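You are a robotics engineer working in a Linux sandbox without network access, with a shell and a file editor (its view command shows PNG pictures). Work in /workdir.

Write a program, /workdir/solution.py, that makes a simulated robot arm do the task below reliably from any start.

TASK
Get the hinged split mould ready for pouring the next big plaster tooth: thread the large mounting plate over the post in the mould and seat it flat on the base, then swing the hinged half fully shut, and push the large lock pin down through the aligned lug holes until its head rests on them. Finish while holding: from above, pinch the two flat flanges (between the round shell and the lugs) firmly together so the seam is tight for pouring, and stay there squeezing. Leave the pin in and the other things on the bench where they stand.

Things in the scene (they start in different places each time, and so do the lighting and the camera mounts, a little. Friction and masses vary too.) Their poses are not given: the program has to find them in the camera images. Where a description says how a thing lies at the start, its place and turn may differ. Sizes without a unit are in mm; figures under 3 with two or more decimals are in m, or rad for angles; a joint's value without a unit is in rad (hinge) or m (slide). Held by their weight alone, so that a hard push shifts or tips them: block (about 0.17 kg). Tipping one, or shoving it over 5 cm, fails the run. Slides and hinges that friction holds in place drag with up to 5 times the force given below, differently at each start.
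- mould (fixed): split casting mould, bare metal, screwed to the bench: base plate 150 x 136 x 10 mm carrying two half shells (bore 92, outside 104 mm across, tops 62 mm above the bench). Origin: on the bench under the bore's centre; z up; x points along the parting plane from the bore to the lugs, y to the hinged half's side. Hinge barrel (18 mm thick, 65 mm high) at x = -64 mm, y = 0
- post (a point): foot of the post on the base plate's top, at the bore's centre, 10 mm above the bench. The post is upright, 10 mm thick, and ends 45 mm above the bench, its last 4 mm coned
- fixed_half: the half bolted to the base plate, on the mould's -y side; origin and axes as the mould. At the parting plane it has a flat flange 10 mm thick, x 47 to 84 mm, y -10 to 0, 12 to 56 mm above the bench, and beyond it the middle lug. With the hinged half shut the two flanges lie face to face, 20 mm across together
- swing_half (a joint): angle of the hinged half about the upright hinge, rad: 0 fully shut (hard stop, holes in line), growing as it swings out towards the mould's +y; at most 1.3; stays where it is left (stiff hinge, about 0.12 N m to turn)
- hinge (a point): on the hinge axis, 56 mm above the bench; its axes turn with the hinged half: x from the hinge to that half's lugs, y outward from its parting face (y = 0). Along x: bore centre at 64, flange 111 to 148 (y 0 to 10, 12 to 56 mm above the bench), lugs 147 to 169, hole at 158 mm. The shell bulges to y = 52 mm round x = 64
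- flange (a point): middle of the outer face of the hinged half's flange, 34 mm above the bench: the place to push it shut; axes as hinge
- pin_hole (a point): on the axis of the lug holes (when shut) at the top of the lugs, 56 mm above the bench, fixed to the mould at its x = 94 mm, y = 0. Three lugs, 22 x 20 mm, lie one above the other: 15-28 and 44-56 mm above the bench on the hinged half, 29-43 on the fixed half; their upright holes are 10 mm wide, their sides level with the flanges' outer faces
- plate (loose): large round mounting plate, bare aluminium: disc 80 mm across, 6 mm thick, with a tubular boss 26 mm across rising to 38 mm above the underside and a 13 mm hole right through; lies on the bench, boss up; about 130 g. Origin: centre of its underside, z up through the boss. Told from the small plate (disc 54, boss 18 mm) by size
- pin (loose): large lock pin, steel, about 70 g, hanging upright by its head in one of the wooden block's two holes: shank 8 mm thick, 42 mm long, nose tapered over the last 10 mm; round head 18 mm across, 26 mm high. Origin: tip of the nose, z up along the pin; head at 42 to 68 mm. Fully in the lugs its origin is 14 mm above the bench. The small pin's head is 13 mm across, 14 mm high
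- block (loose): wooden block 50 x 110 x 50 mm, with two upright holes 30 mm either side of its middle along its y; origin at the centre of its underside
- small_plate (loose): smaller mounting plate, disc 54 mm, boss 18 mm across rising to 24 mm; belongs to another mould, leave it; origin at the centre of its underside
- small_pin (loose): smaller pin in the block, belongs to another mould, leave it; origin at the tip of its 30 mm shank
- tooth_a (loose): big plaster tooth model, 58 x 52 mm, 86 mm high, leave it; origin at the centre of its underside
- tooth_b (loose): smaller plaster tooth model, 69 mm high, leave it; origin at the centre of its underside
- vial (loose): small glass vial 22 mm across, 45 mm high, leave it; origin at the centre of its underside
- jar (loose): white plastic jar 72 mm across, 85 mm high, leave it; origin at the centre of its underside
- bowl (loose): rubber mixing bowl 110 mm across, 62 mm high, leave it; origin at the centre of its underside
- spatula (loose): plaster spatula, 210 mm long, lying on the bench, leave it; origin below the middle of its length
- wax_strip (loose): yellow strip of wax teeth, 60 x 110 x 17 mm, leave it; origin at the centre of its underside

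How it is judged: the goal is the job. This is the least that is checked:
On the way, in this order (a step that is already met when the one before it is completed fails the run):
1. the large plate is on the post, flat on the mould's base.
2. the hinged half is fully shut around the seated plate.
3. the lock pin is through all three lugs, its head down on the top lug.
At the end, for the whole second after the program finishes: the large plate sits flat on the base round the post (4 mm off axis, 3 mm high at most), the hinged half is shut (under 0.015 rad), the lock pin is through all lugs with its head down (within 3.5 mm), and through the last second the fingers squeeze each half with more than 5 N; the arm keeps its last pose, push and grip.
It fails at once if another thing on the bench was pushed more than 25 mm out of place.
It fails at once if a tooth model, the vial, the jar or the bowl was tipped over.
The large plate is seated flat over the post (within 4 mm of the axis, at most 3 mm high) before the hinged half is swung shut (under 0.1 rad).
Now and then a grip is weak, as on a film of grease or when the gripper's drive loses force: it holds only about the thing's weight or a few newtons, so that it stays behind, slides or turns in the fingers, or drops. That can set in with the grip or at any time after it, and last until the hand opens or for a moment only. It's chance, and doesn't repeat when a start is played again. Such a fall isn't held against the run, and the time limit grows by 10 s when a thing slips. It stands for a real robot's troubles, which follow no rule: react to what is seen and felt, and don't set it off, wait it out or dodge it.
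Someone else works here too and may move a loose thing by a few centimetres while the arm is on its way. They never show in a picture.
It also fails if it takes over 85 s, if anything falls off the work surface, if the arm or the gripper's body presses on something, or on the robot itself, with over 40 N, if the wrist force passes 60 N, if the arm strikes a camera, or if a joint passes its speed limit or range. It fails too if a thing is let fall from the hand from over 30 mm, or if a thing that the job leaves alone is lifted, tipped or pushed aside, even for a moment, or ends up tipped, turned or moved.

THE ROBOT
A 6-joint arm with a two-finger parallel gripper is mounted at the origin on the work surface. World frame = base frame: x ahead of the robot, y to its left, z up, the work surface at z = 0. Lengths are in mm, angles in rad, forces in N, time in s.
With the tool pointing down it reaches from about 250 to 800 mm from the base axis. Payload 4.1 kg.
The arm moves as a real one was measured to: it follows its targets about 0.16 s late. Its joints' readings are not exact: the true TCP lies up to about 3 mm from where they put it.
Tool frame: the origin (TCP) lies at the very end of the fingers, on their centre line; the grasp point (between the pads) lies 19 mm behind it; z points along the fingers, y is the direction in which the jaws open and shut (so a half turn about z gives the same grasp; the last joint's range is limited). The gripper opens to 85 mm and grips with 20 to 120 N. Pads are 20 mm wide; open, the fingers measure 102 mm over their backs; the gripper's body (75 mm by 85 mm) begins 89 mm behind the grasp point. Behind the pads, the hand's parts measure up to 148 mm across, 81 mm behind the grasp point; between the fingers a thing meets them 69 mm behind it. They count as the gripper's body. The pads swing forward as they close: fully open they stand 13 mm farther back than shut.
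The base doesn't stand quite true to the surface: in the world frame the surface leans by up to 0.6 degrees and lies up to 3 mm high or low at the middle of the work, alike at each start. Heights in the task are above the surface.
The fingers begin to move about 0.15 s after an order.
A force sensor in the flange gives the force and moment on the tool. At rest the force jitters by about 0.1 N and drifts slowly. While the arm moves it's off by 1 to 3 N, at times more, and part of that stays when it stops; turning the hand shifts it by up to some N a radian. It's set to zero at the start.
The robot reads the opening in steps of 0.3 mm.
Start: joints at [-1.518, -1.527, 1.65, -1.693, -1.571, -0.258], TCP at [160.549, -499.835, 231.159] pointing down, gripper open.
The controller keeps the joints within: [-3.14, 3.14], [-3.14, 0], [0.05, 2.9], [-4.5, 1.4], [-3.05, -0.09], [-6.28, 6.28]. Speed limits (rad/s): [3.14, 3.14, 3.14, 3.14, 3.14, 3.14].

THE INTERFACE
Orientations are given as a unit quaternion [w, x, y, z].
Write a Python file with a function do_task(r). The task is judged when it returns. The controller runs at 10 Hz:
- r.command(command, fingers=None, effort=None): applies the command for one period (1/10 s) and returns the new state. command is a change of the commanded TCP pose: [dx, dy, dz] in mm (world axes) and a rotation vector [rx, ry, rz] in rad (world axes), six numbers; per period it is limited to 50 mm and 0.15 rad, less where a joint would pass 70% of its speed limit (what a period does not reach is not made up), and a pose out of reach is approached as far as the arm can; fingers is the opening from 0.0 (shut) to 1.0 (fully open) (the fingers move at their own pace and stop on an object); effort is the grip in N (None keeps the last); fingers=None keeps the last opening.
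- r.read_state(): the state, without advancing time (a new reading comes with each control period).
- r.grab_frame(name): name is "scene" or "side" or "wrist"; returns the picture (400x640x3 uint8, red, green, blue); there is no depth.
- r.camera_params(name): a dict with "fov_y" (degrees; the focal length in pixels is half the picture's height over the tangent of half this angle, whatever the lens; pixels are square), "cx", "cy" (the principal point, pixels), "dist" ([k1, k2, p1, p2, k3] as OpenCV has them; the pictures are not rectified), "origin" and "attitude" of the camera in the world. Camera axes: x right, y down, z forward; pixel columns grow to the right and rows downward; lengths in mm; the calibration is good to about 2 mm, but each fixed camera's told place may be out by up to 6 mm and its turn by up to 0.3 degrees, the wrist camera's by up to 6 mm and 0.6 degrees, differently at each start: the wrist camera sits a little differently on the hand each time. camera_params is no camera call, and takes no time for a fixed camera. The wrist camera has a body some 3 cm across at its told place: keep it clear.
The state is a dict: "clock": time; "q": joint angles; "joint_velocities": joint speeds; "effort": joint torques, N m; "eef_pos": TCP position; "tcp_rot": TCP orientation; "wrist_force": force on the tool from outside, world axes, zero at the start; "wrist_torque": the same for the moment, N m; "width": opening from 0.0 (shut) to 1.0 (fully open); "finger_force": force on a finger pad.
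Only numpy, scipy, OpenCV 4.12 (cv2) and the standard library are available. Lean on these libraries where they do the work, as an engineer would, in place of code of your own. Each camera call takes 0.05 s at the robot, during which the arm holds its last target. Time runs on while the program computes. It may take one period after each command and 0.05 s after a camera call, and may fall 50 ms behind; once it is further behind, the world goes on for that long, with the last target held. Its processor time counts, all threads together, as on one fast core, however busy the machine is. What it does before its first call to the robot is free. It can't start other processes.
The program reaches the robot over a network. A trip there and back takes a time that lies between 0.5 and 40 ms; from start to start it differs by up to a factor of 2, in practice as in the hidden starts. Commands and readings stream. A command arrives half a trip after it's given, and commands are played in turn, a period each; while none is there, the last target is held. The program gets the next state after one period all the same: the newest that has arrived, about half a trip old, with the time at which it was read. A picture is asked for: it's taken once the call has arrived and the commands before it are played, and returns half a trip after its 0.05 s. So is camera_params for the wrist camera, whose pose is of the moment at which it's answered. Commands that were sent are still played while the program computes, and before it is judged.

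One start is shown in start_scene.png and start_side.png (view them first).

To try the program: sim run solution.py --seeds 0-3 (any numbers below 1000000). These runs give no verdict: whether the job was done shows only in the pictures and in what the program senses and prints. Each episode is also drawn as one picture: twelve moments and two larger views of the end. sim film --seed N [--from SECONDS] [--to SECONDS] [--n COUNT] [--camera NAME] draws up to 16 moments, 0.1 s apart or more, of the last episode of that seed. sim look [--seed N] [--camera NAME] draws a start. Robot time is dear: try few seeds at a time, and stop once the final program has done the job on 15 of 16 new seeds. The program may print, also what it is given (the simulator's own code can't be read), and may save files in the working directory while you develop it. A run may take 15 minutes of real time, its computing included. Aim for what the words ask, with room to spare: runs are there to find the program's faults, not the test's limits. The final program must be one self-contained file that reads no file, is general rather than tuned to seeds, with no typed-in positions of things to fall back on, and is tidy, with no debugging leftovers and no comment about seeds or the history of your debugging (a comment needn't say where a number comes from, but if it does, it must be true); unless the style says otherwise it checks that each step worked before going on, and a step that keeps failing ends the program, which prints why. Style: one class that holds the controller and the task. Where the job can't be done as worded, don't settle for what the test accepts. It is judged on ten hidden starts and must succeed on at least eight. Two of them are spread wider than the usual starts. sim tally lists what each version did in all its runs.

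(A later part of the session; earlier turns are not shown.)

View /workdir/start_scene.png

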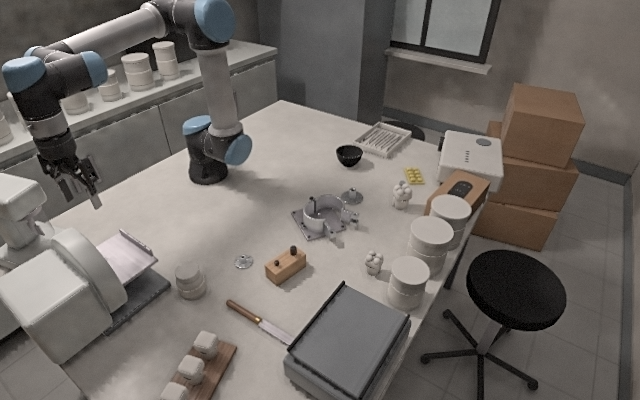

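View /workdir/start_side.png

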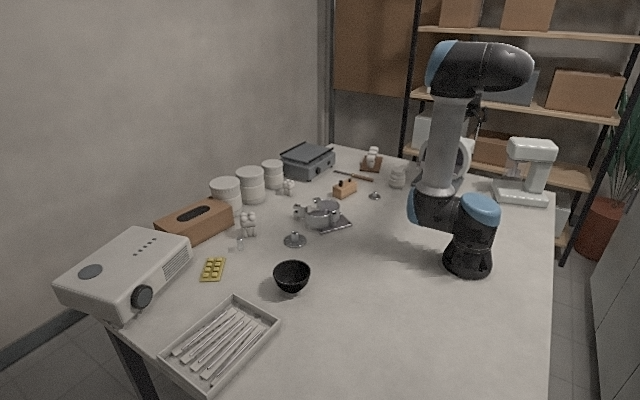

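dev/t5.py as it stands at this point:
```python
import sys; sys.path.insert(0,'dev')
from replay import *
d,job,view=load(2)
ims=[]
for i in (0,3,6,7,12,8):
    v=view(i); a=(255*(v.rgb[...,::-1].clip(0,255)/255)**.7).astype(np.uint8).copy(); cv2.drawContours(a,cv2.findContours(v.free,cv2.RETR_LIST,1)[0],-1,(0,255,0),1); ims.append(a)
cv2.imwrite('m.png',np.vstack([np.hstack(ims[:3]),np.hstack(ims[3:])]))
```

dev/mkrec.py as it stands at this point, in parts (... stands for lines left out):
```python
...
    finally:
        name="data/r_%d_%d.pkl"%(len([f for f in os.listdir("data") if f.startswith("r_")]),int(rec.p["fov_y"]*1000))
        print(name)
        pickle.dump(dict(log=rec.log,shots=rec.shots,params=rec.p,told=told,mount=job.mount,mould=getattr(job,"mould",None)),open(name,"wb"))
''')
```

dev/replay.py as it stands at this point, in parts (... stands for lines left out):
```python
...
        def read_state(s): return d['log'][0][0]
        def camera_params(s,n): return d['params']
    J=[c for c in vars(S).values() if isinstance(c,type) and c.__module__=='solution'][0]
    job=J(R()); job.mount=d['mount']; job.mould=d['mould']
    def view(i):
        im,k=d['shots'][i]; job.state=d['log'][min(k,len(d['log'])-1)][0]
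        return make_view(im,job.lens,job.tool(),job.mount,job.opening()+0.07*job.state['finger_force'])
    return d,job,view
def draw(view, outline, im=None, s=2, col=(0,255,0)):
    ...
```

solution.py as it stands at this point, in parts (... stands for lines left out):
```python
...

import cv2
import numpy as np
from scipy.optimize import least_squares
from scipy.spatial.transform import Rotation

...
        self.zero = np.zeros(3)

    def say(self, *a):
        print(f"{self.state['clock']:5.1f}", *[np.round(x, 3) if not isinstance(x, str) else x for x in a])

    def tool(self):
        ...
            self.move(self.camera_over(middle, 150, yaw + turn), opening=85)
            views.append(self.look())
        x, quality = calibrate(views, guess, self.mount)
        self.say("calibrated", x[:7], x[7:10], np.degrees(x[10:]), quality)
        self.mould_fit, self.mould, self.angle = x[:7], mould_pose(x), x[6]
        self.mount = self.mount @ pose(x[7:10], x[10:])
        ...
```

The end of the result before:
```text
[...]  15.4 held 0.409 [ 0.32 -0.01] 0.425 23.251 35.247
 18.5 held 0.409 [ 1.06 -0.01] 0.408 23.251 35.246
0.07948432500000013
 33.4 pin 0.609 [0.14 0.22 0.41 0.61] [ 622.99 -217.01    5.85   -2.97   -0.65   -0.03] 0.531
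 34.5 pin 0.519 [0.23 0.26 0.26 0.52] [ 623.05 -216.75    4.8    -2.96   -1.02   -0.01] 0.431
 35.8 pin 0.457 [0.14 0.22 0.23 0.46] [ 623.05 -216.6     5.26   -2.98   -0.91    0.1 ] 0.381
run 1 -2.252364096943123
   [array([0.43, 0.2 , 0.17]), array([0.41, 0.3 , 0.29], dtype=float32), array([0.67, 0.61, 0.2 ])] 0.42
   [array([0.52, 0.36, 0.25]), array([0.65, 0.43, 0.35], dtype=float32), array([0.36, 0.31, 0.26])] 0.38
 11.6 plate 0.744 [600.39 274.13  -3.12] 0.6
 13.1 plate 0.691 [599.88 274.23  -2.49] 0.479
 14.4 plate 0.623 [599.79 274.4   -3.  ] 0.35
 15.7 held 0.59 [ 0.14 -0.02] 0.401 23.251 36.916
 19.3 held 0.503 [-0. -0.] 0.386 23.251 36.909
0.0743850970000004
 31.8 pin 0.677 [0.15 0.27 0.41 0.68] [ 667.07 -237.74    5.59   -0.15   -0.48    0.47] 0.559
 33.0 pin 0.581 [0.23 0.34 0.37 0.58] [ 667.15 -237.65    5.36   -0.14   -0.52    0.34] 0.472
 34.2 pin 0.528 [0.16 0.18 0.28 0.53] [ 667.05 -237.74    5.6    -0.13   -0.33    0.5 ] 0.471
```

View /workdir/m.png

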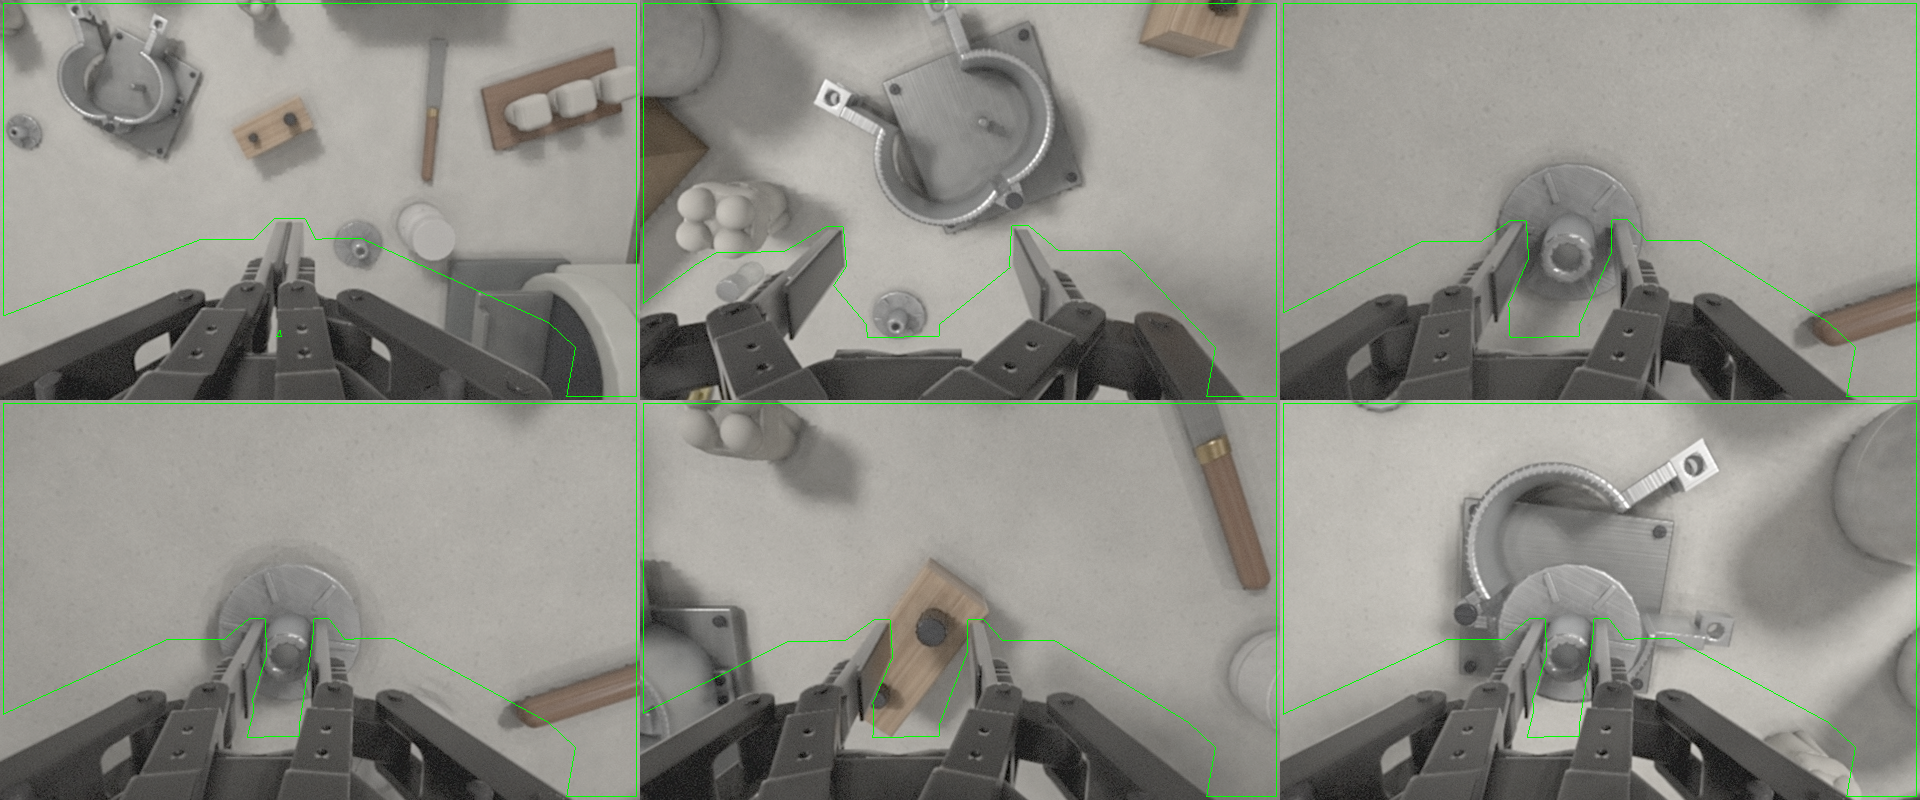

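```bash
cd /workdir; cat > solution.py <<'E'
"""Get the split mould ready for pouring: seat the plate, shut the mould, pin it and pinch the seam.

Everything is found with the wrist camera, by fitting wire outlines of the parts to the edges in its
pictures. The first fit, to the mould and the hand's own fingers, also corrects the camera's mount.
Lengths are in mm, angles in rad, forces in N; poses are 4 x 4 matrices.
"""
from types import SimpleNamespace

import cv2
import numpy as np
from numpy.linalg import inv, norm
from scipy.optimize import least_squares
from scipy.spatial.transform import Rotation

cv2.setNumThreads(1)


# ---------------------------------------------------------------- poses

def pose(position=(0, 0, 0), rotvec=(0, 0, 0)):
    T = np.eye(4)
    T[:3, :3] = cv2.Rodrigues(np.array(rotvec, float))[0]
    T[:3, 3] = position
    return T


def pose_from_quat(position, quat):
    return pose(position, Rotation.from_quat(quat, scalar_first=True).as_rotvec())


def upright(x, y, z, yaw=0.0, lean=(0, 0)):
    return pose((x, y, z), (*lean, 0)) @ pose(rotvec=(0, 0, yaw))


def hand_down(x, y, z, yaw=0.0):
    """Tool pose with the fingers pointing down and the camera on the side that yaw points to."""
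    return upright(x, y, z, yaw) @ np.diag([1.0, -1, -1, 1])


def shifted(T, offset):
    return pose(offset) @ T


def heading(T):
    return np.arctan2(T[1, 0], T[0, 0])


def turn_between(A, B):
    return Rotation.from_matrix(B[:3, :3] @ A[:3, :3].T).as_rotvec()


def apply(T, points):
    return np.asarray(points, float) @ T[:3, :3].T + T[:3, 3]


# ---------------------------------------------------------------- outlines of the parts
# An outline has a row [point, tangent, polarity] for each sample along an edge. Polarity is 1 where
# the inside of an arc is the brighter side, -1 where it is the darker, and 0 where it may be either.

def arc(x, y, z, radius, start=0.0, end=2 * np.pi, polarity=0, step=3.0):
    n = max(12, int(radius * (end - start) / step))
    a = start + (np.arange(n) + 0.5) * (end - start) / n
    o = np.zeros(n)
    return np.c_[x + radius * np.cos(a), y + radius * np.sin(a), o + z, -np.sin(a), np.cos(a), o, o + polarity]


def lines(*corners, step=2.0):
    rows = []
    for a, b in zip(np.array(corners[:-1], float), np.array(corners[1:], float)):
        length = norm(b - a)
        t = (b - a) / length
        rows += [[*(a + s * t), *t, 0] for s in np.linspace(1.5, length - 1.5, max(2, int(length / step)))]
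    return np.array(rows)


def rectangle(x0, x1, y0, y1, z, step):
    return lines((x0, y0, z), (x1, y0, z), (x1, y1, z), (x0, y1, z), (x0, y0, z), step=step)


def rim(x, start):
    return np.vstack([arc(x, 0, 62, radius, start + 0.1, start + np.pi - 0.1, polarity)
                      for radius, polarity in ((51, 1), (47, -1))])


def moved(T, outline):
    return np.concatenate([apply(T, outline[..., :3]), outline[..., 3:6] @ T[:3, :3].T, outline[..., 6:]], axis=-1)


# Sizes are those of the edges as they show in pictures, so bevelled ones are a little off nominal.
FIXED_HALF = np.vstack([
    rectangle(-86.5, 62.5, -67.2, 67.2, 10, step=6),                             # base plate
    *(arc(x, y, 12.5, 4.6, step=2) for x in (-77, 53) for y in (-59, 59)),       # its screws
    arc(-64, 0, 65.2, 6.7, step=1.5),                                            # cap of the hinge
    rim(0, np.pi),
    lines((53, -10, 56), (84, -10, 56), (84, 0, 56), (53, 0, 56)),               # flange
    lines((85, -10, 43), (105, -10, 43), (105, 10, 43), (84, 10, 43)),           # middle lug
    arc(94, 0, 43, 5.4, step=2)])
SWING_HALF = np.vstack([                                                         # in the hinge's frame
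    rim(64, 0),
    lines((117, 0, 56), (147, 0, 56), (147, -10, 56), (169, -10, 56), (169, 10, 56), (117, 10, 56)),
    arc(158, 0, 56, 5.4, step=2)])
OPEN_PADS = np.vstack([                                                          # in the tool frame
    lines((9.5, s * 49.7, -43), (9.5, s * 49.7, -13), (9.5, s * 43, -13), (-9.5, s * 43, -13), (-9.5, s * 43, -43),
          step=1.2) for s in (-1, 1)])
PLATE_EDGES = np.vstack([arc(0, 0, 6, 39.6, step=3), arc(0, 0, 38, 12.7), arc(0, 0, 38, 6.7, polarity=-1, step=1.2)])
PIN_HEAD = np.vstack([arc(0, 0, 68, 8.8, step=1.2), arc(0, 0, 42.5, 9, step=1.2)])
PIN_HEAD_BACK = arc(0, 0, 68, 8.8, np.pi - 0.9, np.pi + 0.9, step=1.0)           # what shows between the fingers
BLOCK = np.vstack([rectangle(-25, 25, -85, 25, 50, step=5), arc(0, -60, 64, 6.4, step=2)])  # about the large pin

# The two things that are fitted. Above the thing's origin: its top, and the fingertips when they grip it.
# In the mould's frame: the site it goes to, and its origin's height on first meeting it and when seated.
PLATE = SimpleNamespace(name="plate", top=38.0, grip=12.0, across=26.0, opening=48.0, in_hand=PLATE_EDGES,
                        site=(0.0, 0.0), entry=45.0, seat=10.0)
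PIN = SimpleNamespace(name="pin", top=68.0, grip=45.5, across=18.0, opening=42.0, in_hand=PIN_HEAD_BACK,
                      site=(94.0, 0.0), entry=56.0, seat=14.0)
PIN_IN_BLOCK = 8.0  # height of the pin's origin while it hangs in the block


def hinge_pose(angle):
    return upright(-64, 0, 0, angle)


def mould_pose(x):
    """x holds the mould's place (3), yaw, lean (2) and hinge angle."""
    return upright(*x[:4], x[4:6])


def mould_outline(angle):
    return np.vstack([FIXED_HALF, moved(hinge_pose(angle), SWING_HALF)])


def inside_mould(points, angle):
    def half(x, y, z):
        shell = (np.abs(np.hypot(x, y) - 49) < 2.5) & (y > 0) & (z < 61)
        return shell | ((x > 47) & (x < 84) & (np.abs(y - 5) < 4.5) & (z < 55))
    x, y, z = np.moveaxis(points, -1, 0)
    u, v, _ = np.moveaxis(apply(inv(hinge_pose(angle)), points), -1, 0)
    lugs = (np.abs(u - 158) < 11.5) & (np.abs(v) < 10.5) & (z < 55)
    barrel = (np.hypot(x + 64, y) < 9) & (z < 63)
    return half(x, -y, z) | half(u - 64, v, z) | lugs | barrel


def inside_pin_head(points):
    return (np.hypot(points[..., 0], points[..., 1]) < 8.9) & (points[..., 2] < 67.5)


def unhidden(outline, eye, inside):
    """Which samples have a line of sight to the eye that misses the solid."""
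    p = outline[:, None, :3]
    ray = (eye - p) / norm(eye - p, axis=-1, keepdims=True)
    return ~inside(p + ray * np.arange(2.0, 75.0, 3.0)[:, None]).any(axis=1)


# ---------------------------------------------------------------- pictures

PICTURE_SIZE = (640, 400)


def make_lens(params):
    f = PICTURE_SIZE[1] / 2 / np.tan(np.radians(params["fov_y"]) / 2)
    K = np.array([[f, 0, params["cx"]], [0, f, params["cy"]], [0, 0, 1]])
    maps = cv2.initUndistortRectifyMap(K, np.array(params["dist"], float), None, K, PICTURE_SIZE, cv2.CV_32FC1)
    return SimpleNamespace(K=K, maps=maps)


def pixels(K, points):
    return points[..., :2] / points[..., 2:] * K[0, 0] + K[:2, 2]


def project(K, outline):
    """Pixels and unit tangents of an outline given in the camera's frame."""
    uv = pixels(K, outline[..., :3])
    t = pixels(K, outline[..., :3] + outline[..., 3:6]) - uv
    return uv, t / norm(t, axis=-1, keepdims=True)


def lookup(image, uv):
    col = np.clip(np.rint(uv[..., 0]).astype(int), 0, image.shape[1] - 1)
    row = np.clip(np.rint(uv[..., 1]).astype(int), 0, image.shape[0] - 1)
    return image[row, col]


def free_of_hand(K, mount, opening):
    """Mask of the pixels that the hand doesn't cover."""
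    def box(half_x, ys, zs):
        return np.reshape(np.meshgrid((-half_x, half_x), ys, zs), (3, -1)).T
    y, tip = opening / 2, -57.0 * (0.995 - np.sqrt(1 - (opening / 114.0 - 0.1) ** 2))
    finger = np.vstack([box(10.5, (y, y + 8), tip + 0.5), box(10.5, (y, y + 16), tip - 70)])
    links = np.vstack([box(14, (y - 2, y + 33), (tip - 74, tip - 90)), box(14, (8, 76), -135)])
    palm = box(8, (-45, 45), (-104, -130))
    free = np.zeros(PICTURE_SIZE[::-1], np.uint8)
    free[3:-3, 3:-3] = 1
    for corners in (finger, finger * (1, -1, 1), links, links * (1, -1, 1), palm):
        cv2.fillConvexPoly(free, cv2.convexHull(pixels(K, apply(inv(mount), corners)).astype(np.int32)), 0)
    return free


def direction_field(image, blur):
    """Edge direction at each pixel as cos and sin of twice its angle, fading out where contrast is low."""
    gx, gy = (cv2.Sobel(image, cv2.CV_32F, *d, scale=1 / 8) for d in ((1, 0), (0, 1)))
    xx, yy, xy = (cv2.transform(product, np.ones((1, 2))) for product in (gx * gx, gy * gy, gx * gy))
    power = xx + yy + 9.0
    return cv2.GaussianBlur(cv2.merge([(yy - xx) / power, -2 * xy / power]), (0, 0), blur)


def make_view(picture, lens, tool, mount, opening):
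    """A rectified picture with its camera pose. Its image has two channels: brightness, and red less blue."""
    rgb = cv2.remap(picture, *lens.maps, cv2.INTER_CUBIC, borderMode=cv2.BORDER_REPLICATE).astype(np.float32)
    image = cv2.GaussianBlur(cv2.transform(rgb, np.array([[0.3, 0.5, 0.2], [0.7, 0, -0.7]])), (0, 0), 0.6)
    return SimpleNamespace(K=lens.K, rgb=rgb, image=image, field=direction_field(image, 1.0),
                           free=free_of_hand(lens.K, mount, opening), tool=tool, camera=tool @ mount)


# ---------------------------------------------------------------- coarse search

def agreement(view, uv, t):
    """How well the picture's edges run along projected outlines: 1 at best, about 0 on clutter."""
    f, free = lookup(view.field, uv), lookup(view.free, uv)
    along = f[..., 0] * (t[..., 0] ** 2 - t[..., 1] ** 2) + f[..., 1] * 2 * t[..., 0] * t[..., 1]
    return (along * free).sum(axis=-1) / np.maximum(free.sum(axis=-1), 0.7 * free.shape[-1])


def support(view, outlines):
    return agreement(view, *project(view.K, moved(inv(view.camera), np.asarray(outlines))))


def best_shift(view, outline, reach):
    uv, t = project(view.K, outline)
    shifts = np.mgrid[-reach:reach + 1, -reach:reach + 1].reshape(2, -1).T
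    return shifts[agreement(view, uv + shifts[:, None], t).argmax()]


def area_about(centre, half_x, half_y, scale):
    """A patch of the bench as a grid of square cells, scale mm wide."""
    return SimpleNamespace(corner=np.subtract(centre[:2], (half_x, half_y)), scale=scale,
                           size=(int(2 * half_x / scale), int(2 * half_y / scale)))


def top_view(view, image, area, z):
    """The image resampled on the area's grid, as if all it shows lay at height z."""
    to_world = np.array([[area.scale, 0, area.corner[0]], [0, area.scale, area.corner[1]], [0, 0, z], [0, 0, 1]])
    H = view.K @ inv(view.camera)[:3] @ to_world
    return cv2.warpPerspective(image, H, area.size, flags=cv2.INTER_LINEAR | cv2.WARP_INVERSE_MAP)


def ring_votes(view, area, z, *radii):
    """For each cell, how well level circles about it at height z show in the picture."""
    field = direction_field(top_view(view, view.image, area, z), 0.8)
    free = cv2.erode(top_view(view, view.free, area, z), np.ones((3, 3)))
    n = int(max(radii) / area.scale) + 2
    y, x = np.mgrid[-n:n + 1, -n:n + 1] * area.scale
    band = sum(np.maximum(0, 1 - np.abs(np.hypot(x, y) - r) / area.scale) for r in radii)
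    kernels = [-band / band.sum() * wave(2 * np.arctan2(y, x)) for wave in (np.cos, np.sin)]
    return sum(cv2.filter2D(part * free, -1, kernel, borderType=cv2.BORDER_CONSTANT)
               for part, kernel in zip(cv2.split(field), kernels))


def peaks(votes, area, count):
    rows, cols = np.nonzero((votes == cv2.dilate(votes, np.ones((9, 9)))) & (votes > 0))
    best = np.argsort(-votes[rows, cols])[:count]
    return [(votes[rows[i], cols[i]], *(area.corner + area.scale * np.array([cols[i], rows[i]]))) for i in best]


YAWS = np.arange(-np.pi, np.pi, 0.04)
HINGE_ANGLES = np.arange(0, 1.33, 0.02)
FIXED_TURNS = np.array([moved(upright(0, 0, 0, yaw), FIXED_HALF[::2]) for yaw in YAWS])
BLOCK_TURNS = np.array([moved(upright(0, 0, 0, yaw), BLOCK) for yaw in YAWS])
SWING_TURNS = np.array([moved(hinge_pose(angle), SWING_HALF[::2]) for angle in HINGE_ANGLES])


def best_turn(view, turns, angles, T):
    scores = support(view, moved(T, turns))
    return scores.max(), angles[scores.argmax()]


def search_mould(view, area):
    """Candidates (score, x, y, yaw, hinge angle)."""
    found = []
    for _, x, y in peaks(ring_votes(view, area, 62, 47, 51), area, 6):
        fixed, yaw = best_turn(view, FIXED_TURNS, YAWS, upright(x, y, 0))
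        swing, angle = best_turn(view, SWING_TURNS, HINGE_ANGLES, upright(x, y, 0, yaw))
        found.append(((fixed + swing) / 2, x, y, yaw, angle))
    return found


def search_plate(view, area, z):
    """Candidates (score, x, y) for the large plate lying level at height z."""
    disc = ring_votes(view, area, z + 6, 39.6)
    bore = cv2.dilate(ring_votes(view, area, z + 38, 6.7), np.ones((3, 3)))
    return peaks(np.sqrt(np.maximum(disc, 0) * np.maximum(bore, 0)), area, 3)


def search_pin(view, area, z):
    """Candidates (score, x, y, block's yaw) for the large pin hanging in the block, its origin at height z."""
    red, green, blue = cv2.split(view.rgb)
    wood = np.clip(np.minimum(red - green, red - blue) / (red + 10) / 0.08 - 1, 0, 1)
    n = int(40 / area.scale)
    on_wood = np.minimum(1, 2 * cv2.blur(top_view(view, wood, area, z + 42), (n, n)))
    ends = (ring_votes(view, area, z + 68, 8.8) + ring_votes(view, area, z + 42, 9)) / 2
    found = []
    for head, x, y in peaks(ends * on_wood, area, 4):
        block, yaw = best_turn(view, BLOCK_TURNS, YAWS, upright(x, y, z - PIN_IN_BLOCK))
        found.append((np.sqrt(head * max(block, 0)), x, y, yaw))
    return found


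# ---------------------------------------------------------------- fine fit
# A term of a fit is a view and a function that gives an outline in its camera's frame from the unknowns.

def match_edges(view, outline, reach):
    """For each sample, the likeliest edge within reach pixels across the outline."""
    uv, t = project(view.K, outline)
    normal = np.c_[t[:, 1], -t[:, 0]]
    offsets = np.arange(-reach - 1, reach + 1.01, 0.5)
    grid = uv[:, None] + offsets[:, None] * normal[:, None]
    profile = np.mean([cv2.remap(view.image, (grid + s * t[:, None]).astype(np.float32), None, cv2.INTER_LINEAR)
                       for s in (-1.2, 0, 1.2)], axis=0)
    slope = profile[:, 2:] - profile[:, :-2]
    slope = np.where(outline[:, 6:] == 0, norm(slope, axis=-1), slope[..., 0] * outline[:, 6:])
    left, mid, right, offsets = slope[:, :-2], slope[:, 1:-1], slope[:, 2:], offsets[2:-2]
    merit = ((mid >= left) & (mid > right) & (mid > 2)) * np.sqrt(np.abs(mid)) * np.exp(-(offsets / reach) ** 2)
    in_sight = lookup(view.free, uv) > 0
    keep = np.nonzero(merit.any(axis=1) & in_sight)[0]
    k = merit[keep].argmax(axis=1)
    left, mid, right = left[keep, k], mid[keep, k], right[keep, k]
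    offset = offsets[k] + 0.25 * (left - right) / (left - 2 * mid + right)
    weight = mid / (mid + 6)
    return SimpleNamespace(index=keep, uv=uv[keep] + offset[:, None] * normal[keep], normal=normal[keep], weight=weight,
                           quality=weight[np.abs(offset) < 1].sum() / max(in_sight.sum(), len(uv) / 3))


def solve(terms, matches, start, prior, spread):
    """Bring the outlines onto their matched edges, with a Cauchy loss on the edges and a Gaussian prior."""
    def residuals(x):
        parts = [(x - prior) / spread]
        for (view, outline), m in zip(terms, matches):
            e = ((pixels(view.K, outline(x)[m.index, :3]) - m.uv) * m.normal).sum(axis=1)
            parts.append(m.weight * np.sign(e) * np.sqrt(np.log1p((e / 0.6) ** 2)))
        return np.concatenate(parts)
    def jacobian(x):
        return approx_fprime(x, residuals, 1e-4 * spread)
    return least_squares(residuals, start, jacobian, x_scale=spread, max_nfev=10, xtol=None, ftol=1e-3).x


def fit(terms, start, spread, reaches=(4, 2.5, 2), prior=None):
    """Match and solve in turn. Returns the unknowns and the share of the outlines that lies on sharp edges."""
    x, spread = np.array(start, float), np.array(spread, float)
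    prior = x if prior is None else prior
    for reach in reaches:
        x = solve(terms, [match_edges(view, outline(x), reach) for view, outline in terms], x, prior, spread)
    return x, np.mean([match_edges(view, outline(x), 2).quality for view, outline in terms])


def mould_term(view, guess):
    """Unknowns as for mould_pose, optionally followed by a correction to the camera's mount (6)."""
    eye = apply(inv(mould_pose(guess)), view.camera[:3, 3])
    seen = unhidden(mould_outline(guess[6]), eye, lambda points: inside_mould(points, guess[6]))
    def outline(x):
        camera = view.camera @ pose(x[7:10], x[10:]) if len(x) > 7 else view.camera
        return moved(inv(camera) @ mould_pose(x), mould_outline(x[6])[seen])
    return view, outline


def calibrate(views, open_hand_views, guess, mount):
    """Fit the mould and the camera's mount together to views from several sides and to the open fingers."""
    prior = np.r_[guess, np.zeros(6)]
    spread = np.array([30, 30, 4, 0.3, 0.01, 0.01, 0.3, 4, 4, 4, 0.007, 0.007, 0.007])
    terms = [mould_term(view, guess) for view in views]
    for view in open_hand_views:
        unmasked = SimpleNamespace(**{**vars(view), "free": np.ones_like(view.free)})
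        terms.append((unmasked, lambda x: moved(inv(mount @ pose(x[7:10], x[10:])), OPEN_PADS)))
    matches = []
    for view, outline in terms:
        du, dv = best_shift(view, outline(prior)[::2], 18) / view.K[0, 0]
        alone, _ = fit([(view, outline)], np.r_[prior[:10], dv, -du, 0], 4 * spread, (4, 2.5), prior)
        matches.append(match_edges(view, outline(alone), 2))
    return fit(terms, solve(terms, matches, prior, prior, spread), spread, (2, 2), prior)


def measure_plate(view, near, reach, z_spread):
    """The likeliest large plate within reach of near: its score and its origin."""
    area = area_about(near, reach + 45, reach + 45, 1.0)
    score, x, y = max(search_plate(view, area, near[2]), default=(0, *near[:2]))
    def outline(p):
        return moved(inv(view.camera) @ upright(*p), PLATE_EDGES)
    return score, fit([(view, outline)], (x, y, near[2]), (10, 10, z_spread))[0]


def measure_pin(view, near, reach, z_spread):
    """The likeliest large pin in the block within reach of near: its score and its origin."""
    area = area_about(near, reach + 25, reach + 25, 0.8)
    score, x, y, yaw = max(search_pin(view, area, near[2]), default=(0, *near[:2], 0))
    head = PIN_HEAD[unhidden(PIN_HEAD, view.camera[:3, 3] - (x, y, near[2]), inside_pin_head)]
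    def outline(p):
        block = upright(p[0] + p[4], p[1] + p[5], p[2] - PIN_IN_BLOCK, p[3])
        return moved(inv(view.camera), np.vstack([moved(block, BLOCK), moved(upright(*p[:3]), head)]))
    return score, fit([(view, outline)], (x, y, near[2], yaw, 0, 0), (10, 10, z_spread, 0.1, 1, 1))[0][:3]


def measure_slip(view, thing, held):
    """How far a gripped thing has slid out of the fingers, and its present pose in the tool frame."""
    def in_hand(p):
        return pose((0, 0, p[0] - 12), (0, p[1], 0)) @ shifted(held, (0, 0, 12))
    def outline(p):
        return moved(inv(view.camera) @ view.tool @ in_hand(p), thing.in_hand)
    turns = np.linspace(-0.4, 0.4, 17) if thing is PLATE else (0,)  # too little of the pin shows to see it turn
    guesses = np.array([(slide, turn) for slide in np.arange(-10, 24.0) for turn in turns])
    scores = agreement(view, *project(view.K, np.array([outline(p) for p in guesses])))
    scores -= np.abs(guesses) @ (0.004, 0.3)
    p, quality = fit([(view, outline)], guesses[scores.argmax()], (3, 0.02 if thing is PLATE else 1e-4), (2, 2))
    print("      slip", thing.name, scores.max().round(2), p.round(2), quality.round(2))  # DEV
    return p[0], (in_hand(p) if abs(p[0]) > 2 or abs(p[1]) > 0.05 else held)


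# ---------------------------------------------------------------- the robot and its job

WORK_AREA = area_about((540, 0), 270, 500, 1.5)
SURVEY_POSES = [hand_down(510, y, 420) for y in (-200, 200)]
FULL_OPENING = 85.0
CLEAR_HEIGHT = 95.0     # above the tallest loose thing
CARRY_EFFORT = 35.0
PINCH_EFFORT = 80.0
TRIES = 4


class MouldJob:
    """Drives the arm through the job. A step that keeps failing raises RuntimeError."""

    def __init__(self, robot):
        self.robot = robot
        self.state = robot.read_state()
        self.goal = self.tool()                 # the commanded tool pose
        self.force_zero = np.zeros(3)
        params = robot.camera_params("wrist")
        self.lens = make_lens(params)
        self.mount = inv(self.goal) @ pose_from_quat(params["origin"], params["attitude"])
        self.mould_fit = None                   # as for mould_pose
        self.overviews = []

    def run(self):
        try:
            self.survey()
            self.seat_plate()
            self.shut_mould()
            self.pin_mould()
            self.pinch_flanges()
        except RuntimeError as reason:
            self.say(f"gave up: {reason}")

    def say(self, text):
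        print(f"{self.state['clock']:5.1f} s  {text}")

    def dev(self, *a):  # DEV
        print(f"{self.state['clock']:5.1f}   ", *[np.round(x, 3) if not isinstance(x, str) else x for x in a])  # DEV

    # ---- sensing

    @property
    def mould(self):
        return mould_pose(self.mould_fit)

    @property
    def bench_z(self):
        return self.mould_fit[2]

    def tool(self):
        return pose_from_quat(self.state["eef_pos"], self.state["tcp_rot"])

    def opening(self):
        """The gap between the pads; under load the fingers bend, and it is wider than it reads."""
        return FULL_OPENING * self.state["width"] + min(0.075 * self.state["finger_force"], 4.0)

    def force(self):
        return self.state["wrist_force"] - self.force_zero

    def tare(self):
        self.force_zero = np.array(self.state["wrist_force"])

    def holds(self, thing):
        return abs(self.opening() - thing.across) < 5

    def snap(self):
        picture = self.robot.grab_frame("wrist")
        self.step()
        return make_view(picture, self.lens, self.tool(), self.mount, self.opening())

    def look(self):
        self.settle()
        return self.snap()

    def look_down_on(self, point, height, yaw):
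        """A view with the point just ahead of the open fingers, nearly straight below the camera."""
        self.rise(min(height, CLEAR_HEIGHT + 10))
        hand = hand_down(point[0], point[1], height, yaw) @ pose((15 - self.mount[0, 3], -self.mount[1, 3], 0))
        self.move(hand, opening=FULL_OPENING)
        return self.look()

    # ---- moving

    def step(self, target=None, opening=None, effort=None):
        target = self.goal if target is None else target
        change = np.r_[target[:3, 3] - self.goal[:3, 3], turn_between(self.goal, target)]
        self.state = self.robot.command(change, None if opening is None else opening / FULL_OPENING, effort)
        self.goal = target

    def move(self, target, speed=400.0, opening=None, going=lambda: True):
        """Go straight to the target, easing in and out. Stops, and returns False, once going() fails."""
        start = self.goal
        shift, turn = target[:3, 3] - start[:3, 3], turn_between(start, target)
        if norm(shift) < 0.01 and norm(turn) < 1e-4:
            return going()
        count = int(15 * max(norm(shift) / speed, norm(turn) / 1.3)) + 2
        for i in range(1, count + 1):
            u = (i / count) ** 2 * (3 - 2 * i / count)
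            waypoint = pose(rotvec=u * turn) @ start
            waypoint[:3, 3] = start[:3, 3] + u * shift
            self.step(waypoint, opening)
            if not going():
                return False
        return True

    def rise(self, z, speed=250.0, **options):
        return self.move(shifted(self.goal, (0, 0, max(0, z - self.goal[2, 3]))), speed, **options)

    def settle(self):
        for _ in range(8):
            before = self.tool()
            self.step()
            if norm(self.tool()[:3, 3] - before[:3, 3]) < 0.6 and norm(turn_between(before, self.tool())) < 0.003:
                return

    def set_fingers(self, opening, effort=None):
        """Order an opening and wait until the fingers have reached it or stopped on something."""
        self.step(opening=opening, effort=effort)
        self.step()
        for _ in range(15):
            before = self.opening()
            self.step()
            if abs(self.opening() - before) < 0.5 or abs(self.opening() - opening) < 1:
                return

    def press_down(self, z, speed, limit):
        """Lower the hand to height z, giving way sideways. Stops, and returns True, at limit N from below."""
        while self.goal[2, 3] > z + 0.01:
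            force = self.force()
            if force[2] > limit:
                self.step(shifted(self.goal, (0, 0, self.state["eef_pos"][2] - self.goal[2, 3])))
                return True
            give = 0.04 * (force[:2] - np.clip(force[:2], -2.5, 2.5))
            self.step(shifted(self.goal, (*give, max(-speed / 10, z - self.goal[2, 3]))))
        return False

    # ---- finding things

    def survey(self):
        """Look over the bench, find the mould, and calibrate the camera on it."""
        for hand in SURVEY_POSES:
            self.move(hand, 500, opening=0)
            self.overviews.append(self.look())
        candidates = sorted((c for view in self.overviews for c in search_mould(view, WORK_AREA)), reverse=True)
        for score, x, y, yaw, angle in candidates[:3]:
            guess = np.array([x, y, 0, yaw, 0, 0, angle])
            middle = apply(mould_pose(guess), (10, 30 * angle, 0))
            close = [self.look_down_on(middle, 160, yaw + turn) for turn in (0.7, -0.3)]
            found, quality = calibrate(self.overviews + close, close, guess, self.mount)
            self.dev("calibrated", score, found[:7], found[7:10], np.degrees(found[10:]), quality)  # DEV
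            if quality > 0.45:
                self.mould_fit = found[:7]
                self.mount = self.mount @ pose(found[7:10], found[10:])
                for view in self.overviews:
                    view.camera = view.tool @ self.mount
                return
        raise RuntimeError("the mould was not found")

    def remeasure_mould(self, view):
        """Refresh the mould's pose and its hinge angle, which is returned."""
        guess = self.mould_fit.copy()
        guess[6] = best_turn(view, SWING_TURNS, HINGE_ANGLES, self.mould)[1]
        found, quality = fit([mould_term(view, guess)], guess, (1, 1, 0.5, 0.005, 0.001, 0.001, 0.05))
        self.dev("mould", found[:3] - guess[:3], found[6], quality)  # DEV
        if quality < 0.3:
            raise RuntimeError("the mould doesn't show where it was")
        self.mould_fit = found
        return found[6]

    def sightings(self, search, z):
        """Distinct places where the overviews may show a thing, the likeliest first."""
        places = []
        for score, x, y, *_ in sorted((c for view in self.overviews for c in search(view, WORK_AREA, z)), reverse=True):
            if all(np.hypot(x - p[0], y - p[1]) > 70 for p in places):
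                places.append(np.array([x, y, z]))
                self.dev("sighting", score, places[-1])  # DEV
        return places[:3]

    def locate(self, measure, places):
        """Look down on each place in turn until the thing shows. Returns its origin, or None."""
        for place in places:
            for _ in range(2):
                score, seen = measure(self.look_down_on(place, 150, heading(self.mould)), place, 90, 1.0)
                self.dev("locate", score, seen)  # DEV
                if score > 0.5:
                    return seen
                if score < 0.3 or norm(seen[:2] - place[:2]) < 20:
                    break
                place = np.r_[seen[:2], place[2]]
        return None

    # ---- handling the plate and the pin

    def pick(self, thing, measure, place):
        """Grip a thing from above and lift it a little. Returns its pose in the tool frame, or None."""
        yaw = heading(self.mould)
        self.move(hand_down(*place[:2], max(place[2] + thing.top + 10, CLEAR_HEIGHT), yaw), opening=thing.opening)
        for height, speed in ((thing.top + 10, 200), (thing.grip, 90)):
            self.move(hand_down(*place[:2], place[2] + height, yaw), speed)
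            score, seen = measure(self.look(), place, 40, 0.1)
            self.dev("pick", score, seen - place)  # DEV
            if score < 0.2 or norm(seen - place) > 3:
                self.say(f"the {thing.name} has been moved")
                return None
            place = seen
        held = inv(self.tool()) @ upright(*place, yaw)
        held[1, 3] = 0  # the jaws centre it
        start = self.goal
        self.set_fingers(0, CARRY_EFFORT)
        self.dev("grip", self.opening(), self.state["finger_force"])  # DEV
        if self.holds(thing) and self.state["finger_force"] > CARRY_EFFORT / 2:
            self.rise(start[2, 3] + 15, 100)
            self.step()
            slid, _ = measure_slip(self.snap(), thing, held)
            if self.holds(thing) and slid < 3:
                return held
            if self.holds(thing):
                self.move(shifted(start, (0, 0, min(slid + 1, 15))), 60)
        self.say(f"the grip on the {thing.name} is poor")
        self.set_fingers(thing.opening)
        return None

    def deliver(self, thing, held):
        """Carry a gripped thing to its site, thread it down onto its seat and let go. False if it fell."""
        def hand_for(z, held, aside=(0, 0)):
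            return self.mould @ upright(*np.add(thing.site, aside), z) @ inv(held)
        def holding():
            return self.holds(thing)
        if not (self.rise(hand_for(CLEAR_HEIGHT, held)[2, 3], going=holding)
                and self.move(hand_for(CLEAR_HEIGHT, held), 300, going=holding)
                and self.move(hand_for(thing.entry + 20, held), 200, going=holding)):
            return False
        for aside in ((0, 0), (2.5, 0), (-2.5, 0), (0, 2.5), (0, -2.5), (5, 0), (-5, 0)):
            _, now = measure_slip(self.snap(), thing, held)
            if not self.move(hand_for(thing.entry + 2, now, aside), 100, going=holding):
                return False
            self.settle()
            self.tare()
            seated = hand_for(thing.seat, now)[2, 3]
            if not (self.press_down(hand_for(thing.entry - 7, now)[2, 3], 10, 7) or self.press_down(seated + 4, 28, 9)):
                self.press_down(seated - 3, 6, 4)
                self.dev("seated", self.state["eef_pos"] - hand_for(thing.seat, now)[:3, 3], self.force())  # DEV
                self.set_fingers(thing.opening - 4)
                return True
            self.say(f"the {thing.name} caught on its way in")
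            self.rise(hand_for(thing.entry + 4, now)[2, 3], 60)
        raise RuntimeError(f"the {thing.name} won't go in")

    # ---- the steps of the job

    def seat_plate(self):
        places = self.sightings(search_plate, self.bench_z)
        for _ in range(TRIES):
            place = self.locate(measure_plate, places)
            if place is None:
                raise RuntimeError("the large plate was not found lying level")
            places = [place]
            held = self.pick(PLATE, measure_plate, place)
            if held is None:
                continue
            if not self.deliver(PLATE, held):
                self.say("the plate fell")
                places = [np.r_[self.state["eef_pos"][:2], self.bench_z], place]
            if self.plate_is_seated():
                self.say("the plate is seated")
                return
        raise RuntimeError("the plate could not be seated")

    def plate_is_seated(self):
        self.rise(CLEAR_HEIGHT + 15)
        self.move(self.mould @ hand_down(-15, 0, CLEAR_HEIGHT + 15), opening=FULL_OPENING)
        view = self.look()
        self.remeasure_mould(view)
        seat = apply(self.mould, (*PLATE.site, PLATE.seat))
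        score, seen = measure_plate(view, seat, 10, 3.0)
        self.dev("plate", score, seen - seat)  # DEV
        return score > 0.4 and norm(seen[:2] - seat[:2]) < 3.5 and seen[2] - seat[2] < 3

    def shut_mould(self):
        """Push the hinged half round by its flange, with the back of the shut fingers, up to its stop."""
        def pusher(angle, z=42.0):
            return self.mould @ hinge_pose(angle) @ hand_down(137, 17, z)
        for _ in range(TRIES):
            angle = self.mould_fit[6] + 0.045
            self.move(pusher(angle, CLEAR_HEIGHT), opening=0)
            self.move(pusher(angle), 130)
            self.step()
            self.tare()
            while angle > 0.012 and norm(self.force()) < 25:
                angle = max(angle - min(0.06, 0.4 * angle), 0.012)
                self.step(pusher(angle))
            self.step()
            self.tare()
            while -0.05 < angle <= 0.012 and self.force() @ self.mould[:3, 1] < 6:
                angle -= 0.005
                self.step(pusher(angle))
            self.dev("shut", angle, self.force())  # DEV
            self.move(pusher(angle + 0.045))
            self.rise(80)
            self.move(self.mould @ hand_down(35, 0, CLEAR_HEIGHT + 10), opening=FULL_OPENING)
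            if self.remeasure_mould(self.look()) < 0.008:
                self.say("the mould is shut")
                return
        raise RuntimeError("the hinged half won't shut")

    def pin_mould(self):
        places = self.sightings(search_pin, self.bench_z + PIN_IN_BLOCK)
        for _ in range(TRIES):
            place = self.locate(measure_pin, places)
            if place is None:
                raise RuntimeError("the large pin was not found")
            places = [place]
            held = self.pick(PIN, measure_pin, place)
            if held is None:
                continue
            if not self.deliver(PIN, held):
                self.say("the pin fell")
                self.look_down_on(self.state["eef_pos"], 300, 0)  # DEV
                self.look_down_on(self.state["eef_pos"] + (50, 0, 0), 150, 0)  # DEV
            elif self.press_pin_home():
                self.say("the pin is home")
                return
        raise RuntimeError("the pin could not be put in")

    def press_pin_home(self):
        """Press on the pin's head with the shut fingers, and check by its height that it rests on the lug."""
        top = PIN.seat + PIN.top
        self.move(self.mould @ hand_down(*PIN.site, top + 7), 150)
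        self.set_fingers(0)
        self.tare()
        touched = self.press_down(apply(self.mould, (*PIN.site, top - 4))[2], 8, 4)
        height = apply(inv(self.mould), self.state["eef_pos"])[2]
        self.dev("head", height, self.force())  # DEV
        self.rise(self.goal[2, 3] + 6)
        return touched and height < top + 3

    def pinch_flanges(self):
        """Squeeze the flanges, centred by feel, and return once the grip has been steady for a second."""
        self.move(self.mould @ hand_down(66, 0, 88), 150, opening=38)
        self.move(self.mould @ hand_down(66, 0, 24), 130)
        for _ in range(TRIES):
            self.settle()
            self.tare()
            self.set_fingers(0, PINCH_EFFORT)
            for _ in range(10):
                if self.state["finger_force"] < 0.7 * PINCH_EFFORT or abs(self.opening() - 20) > 2.5:
                    break
                force = self.force()
                self.step(shifted(self.goal, 0.02 * (force - np.clip(force, -2, 2))))
            else:
                self.dev("pinch", self.opening(), self.force())  # DEV
                self.say(f"pinching the flanges with {self.state['finger_force']:.0f} N")
                return
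            self.say("the pinch is weak")
            self.set_fingers(38)
        raise RuntimeError("the flanges could not be pinched firmly")


def do_task(r):
    MouldJob(r).run()
E
sed -i 's/from scipy.optimize import least_squares/from scipy.optimize import approx_fprime, least_squares/' solution.py
sed -i 's/mould=getattr(job,"mould",None)/mould_fit=job.mould_fit/' dev/mkrec.py
sed -i "s/job.mould=d\['mould'\]/job.mould_fit=d.get('mould_fit')/; s/job.opening()+0.07\*job.state\['finger_force'\]/job.opening()/" dev/replay.py
cat > dev/t6.py <<'E'
import sys; sys.path.insert(0,'dev')
from replay import *
import time
for k in (2,3,4,1):
    d,job,view=load(k); true=job.mount; job.mount=d['told']; vs=[view(i) for i in range(4)]
    sc,x,y,yaw,a=max(c for v in vs[:2] for c in search_mould(v,WORK_AREA)); t=time.process_time()
    f,q=calibrate(vs,vs[2:],np.array([x,y,0,yaw,0,0,a]),job.mount); print(f[:7],f[7:10],np.degrees(f[10:]),q,time.process_time()-t)
    job.mount=true; fl=f[2]
    p=np.r_[view(6).tool[:2,3],fl]
    for i,zs in ((4,1),(5,.1),(6,.1)): v=view(i); s,p=measure_plate(v,p,50,zs); print('  ',s,p)
    held=inv(v.tool)@upright(*p,heading(v.tool)); held[1,3]=0
    for i in (7,8): t=time.process_time(); measure_slip(view(i),PLATE,held)
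    print(time.process_time()-t)
    p=np.r_[view(12).tool[:2,3],fl+8]
    for i,zs in ((11,1),(12,.1),(13,.1)): s,p=measure_pin(view(i),p,50,zs); print('  ',s,p)
E
python3 dev/t6.py; python3 dev/t5.py
```

View /workdir/m.png

```text
[622.05  48.23  -2.62  -0.49   0.     0.02   0.68] [2.03 0.25 1.58] [ 0.21 -0.17  0.22] 0.6509189713382736 1.0409956999999999
   0.71229845 [ 366.69 -284.75   -3.76]
   0.47799397 [ 366.1  -285.13   -3.76]
   0.42539662 [ 365.8  -285.19   -3.75]
      slip plate 0.36 [-0.47  0.02] 0.31
      slip plate 0.58 [-0.91  0.01] 0.45
0.09227965299999985
   0.6463467250723197 [ 576.12 -178.04    5.61]
   0.46045374501987263 [ 576.17 -178.13    5.6 ]
   0.6494214640460386 [ 576.1  -177.85    5.6 ]
[532.2  -18.14  -2.16   0.08   0.01   0.01   1.02] [ 2.35 -1.34  1.23] [ 0.04 -0.25 -0.42] 0.6873832676970979 1.1438081110000002
   0.7410743 [547.18 207.07  -2.74]
   0.51902527 [546.87 207.08  -2.72]
   0.4744819 [546.76 207.23  -2.71]
      slip plate 0.44 [ 0.29 -0.  ] 0.36
      slip plate 0.51 [-0.32 -0.01] 0.34
0.07974474400000009
   0.6347590050000578 [ 556.86 -294.48    4.72]
   0.5162914570663495 [ 556.54 -294.37    4.71]
   0.48023539711266316 [ 556.41 -294.4     4.71]
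[575.52 -12.57  -1.64   0.49   0.     0.01   0.93] [-2.53 -1.07  2.08] [-0.41 -0.09 -0.04] 0.6621609294194211 1.331327247
   0.67734706 [ 365.83 -208.17   -1.69]
   0.5146827 [ 365.56 -207.72   -1.69]
   0.47164857 [ 365.32 -207.67   -1.66]
      slip plate 0.41 [ 0.08 -0.01] 0.44
      slip plate 0.42 [ 0.96 -0.01] 0.44
0.08567089199999955
   0.6094734763943243 [ 622.99 -217.02    5.77]
   0.519008680950054 [ 623.45 -216.6     5.76]
   0.4589587779715357 [ 623.32 -216.49    5.76]
[ 555.4  -111.06   -2.72   -0.54    0.01    0.01    0.81] [ 3.09 -2.52 -3.38] [-0.08  0.22  0.17] 0.703951372586471 1.308733257
   0.74399984 [600.37 274.18  -3.47]
   0.703848 [599.55 274.29  -3.45]
   0.64491254 [599.52 274.45  -3.44]
      slip plate 0.59 [ 0.47 -0.03] 0.43
      slip plate 0.52 [-0.35 -0.02] 0.49
0.09983040499999873
   0.6782265452966617 [ 667.05 -237.72    5.37]
   0.5830818280484132 [ 667.18 -237.68    5.37]
   0.5295524311033036 [ 667.   -237.69    5.38]
```

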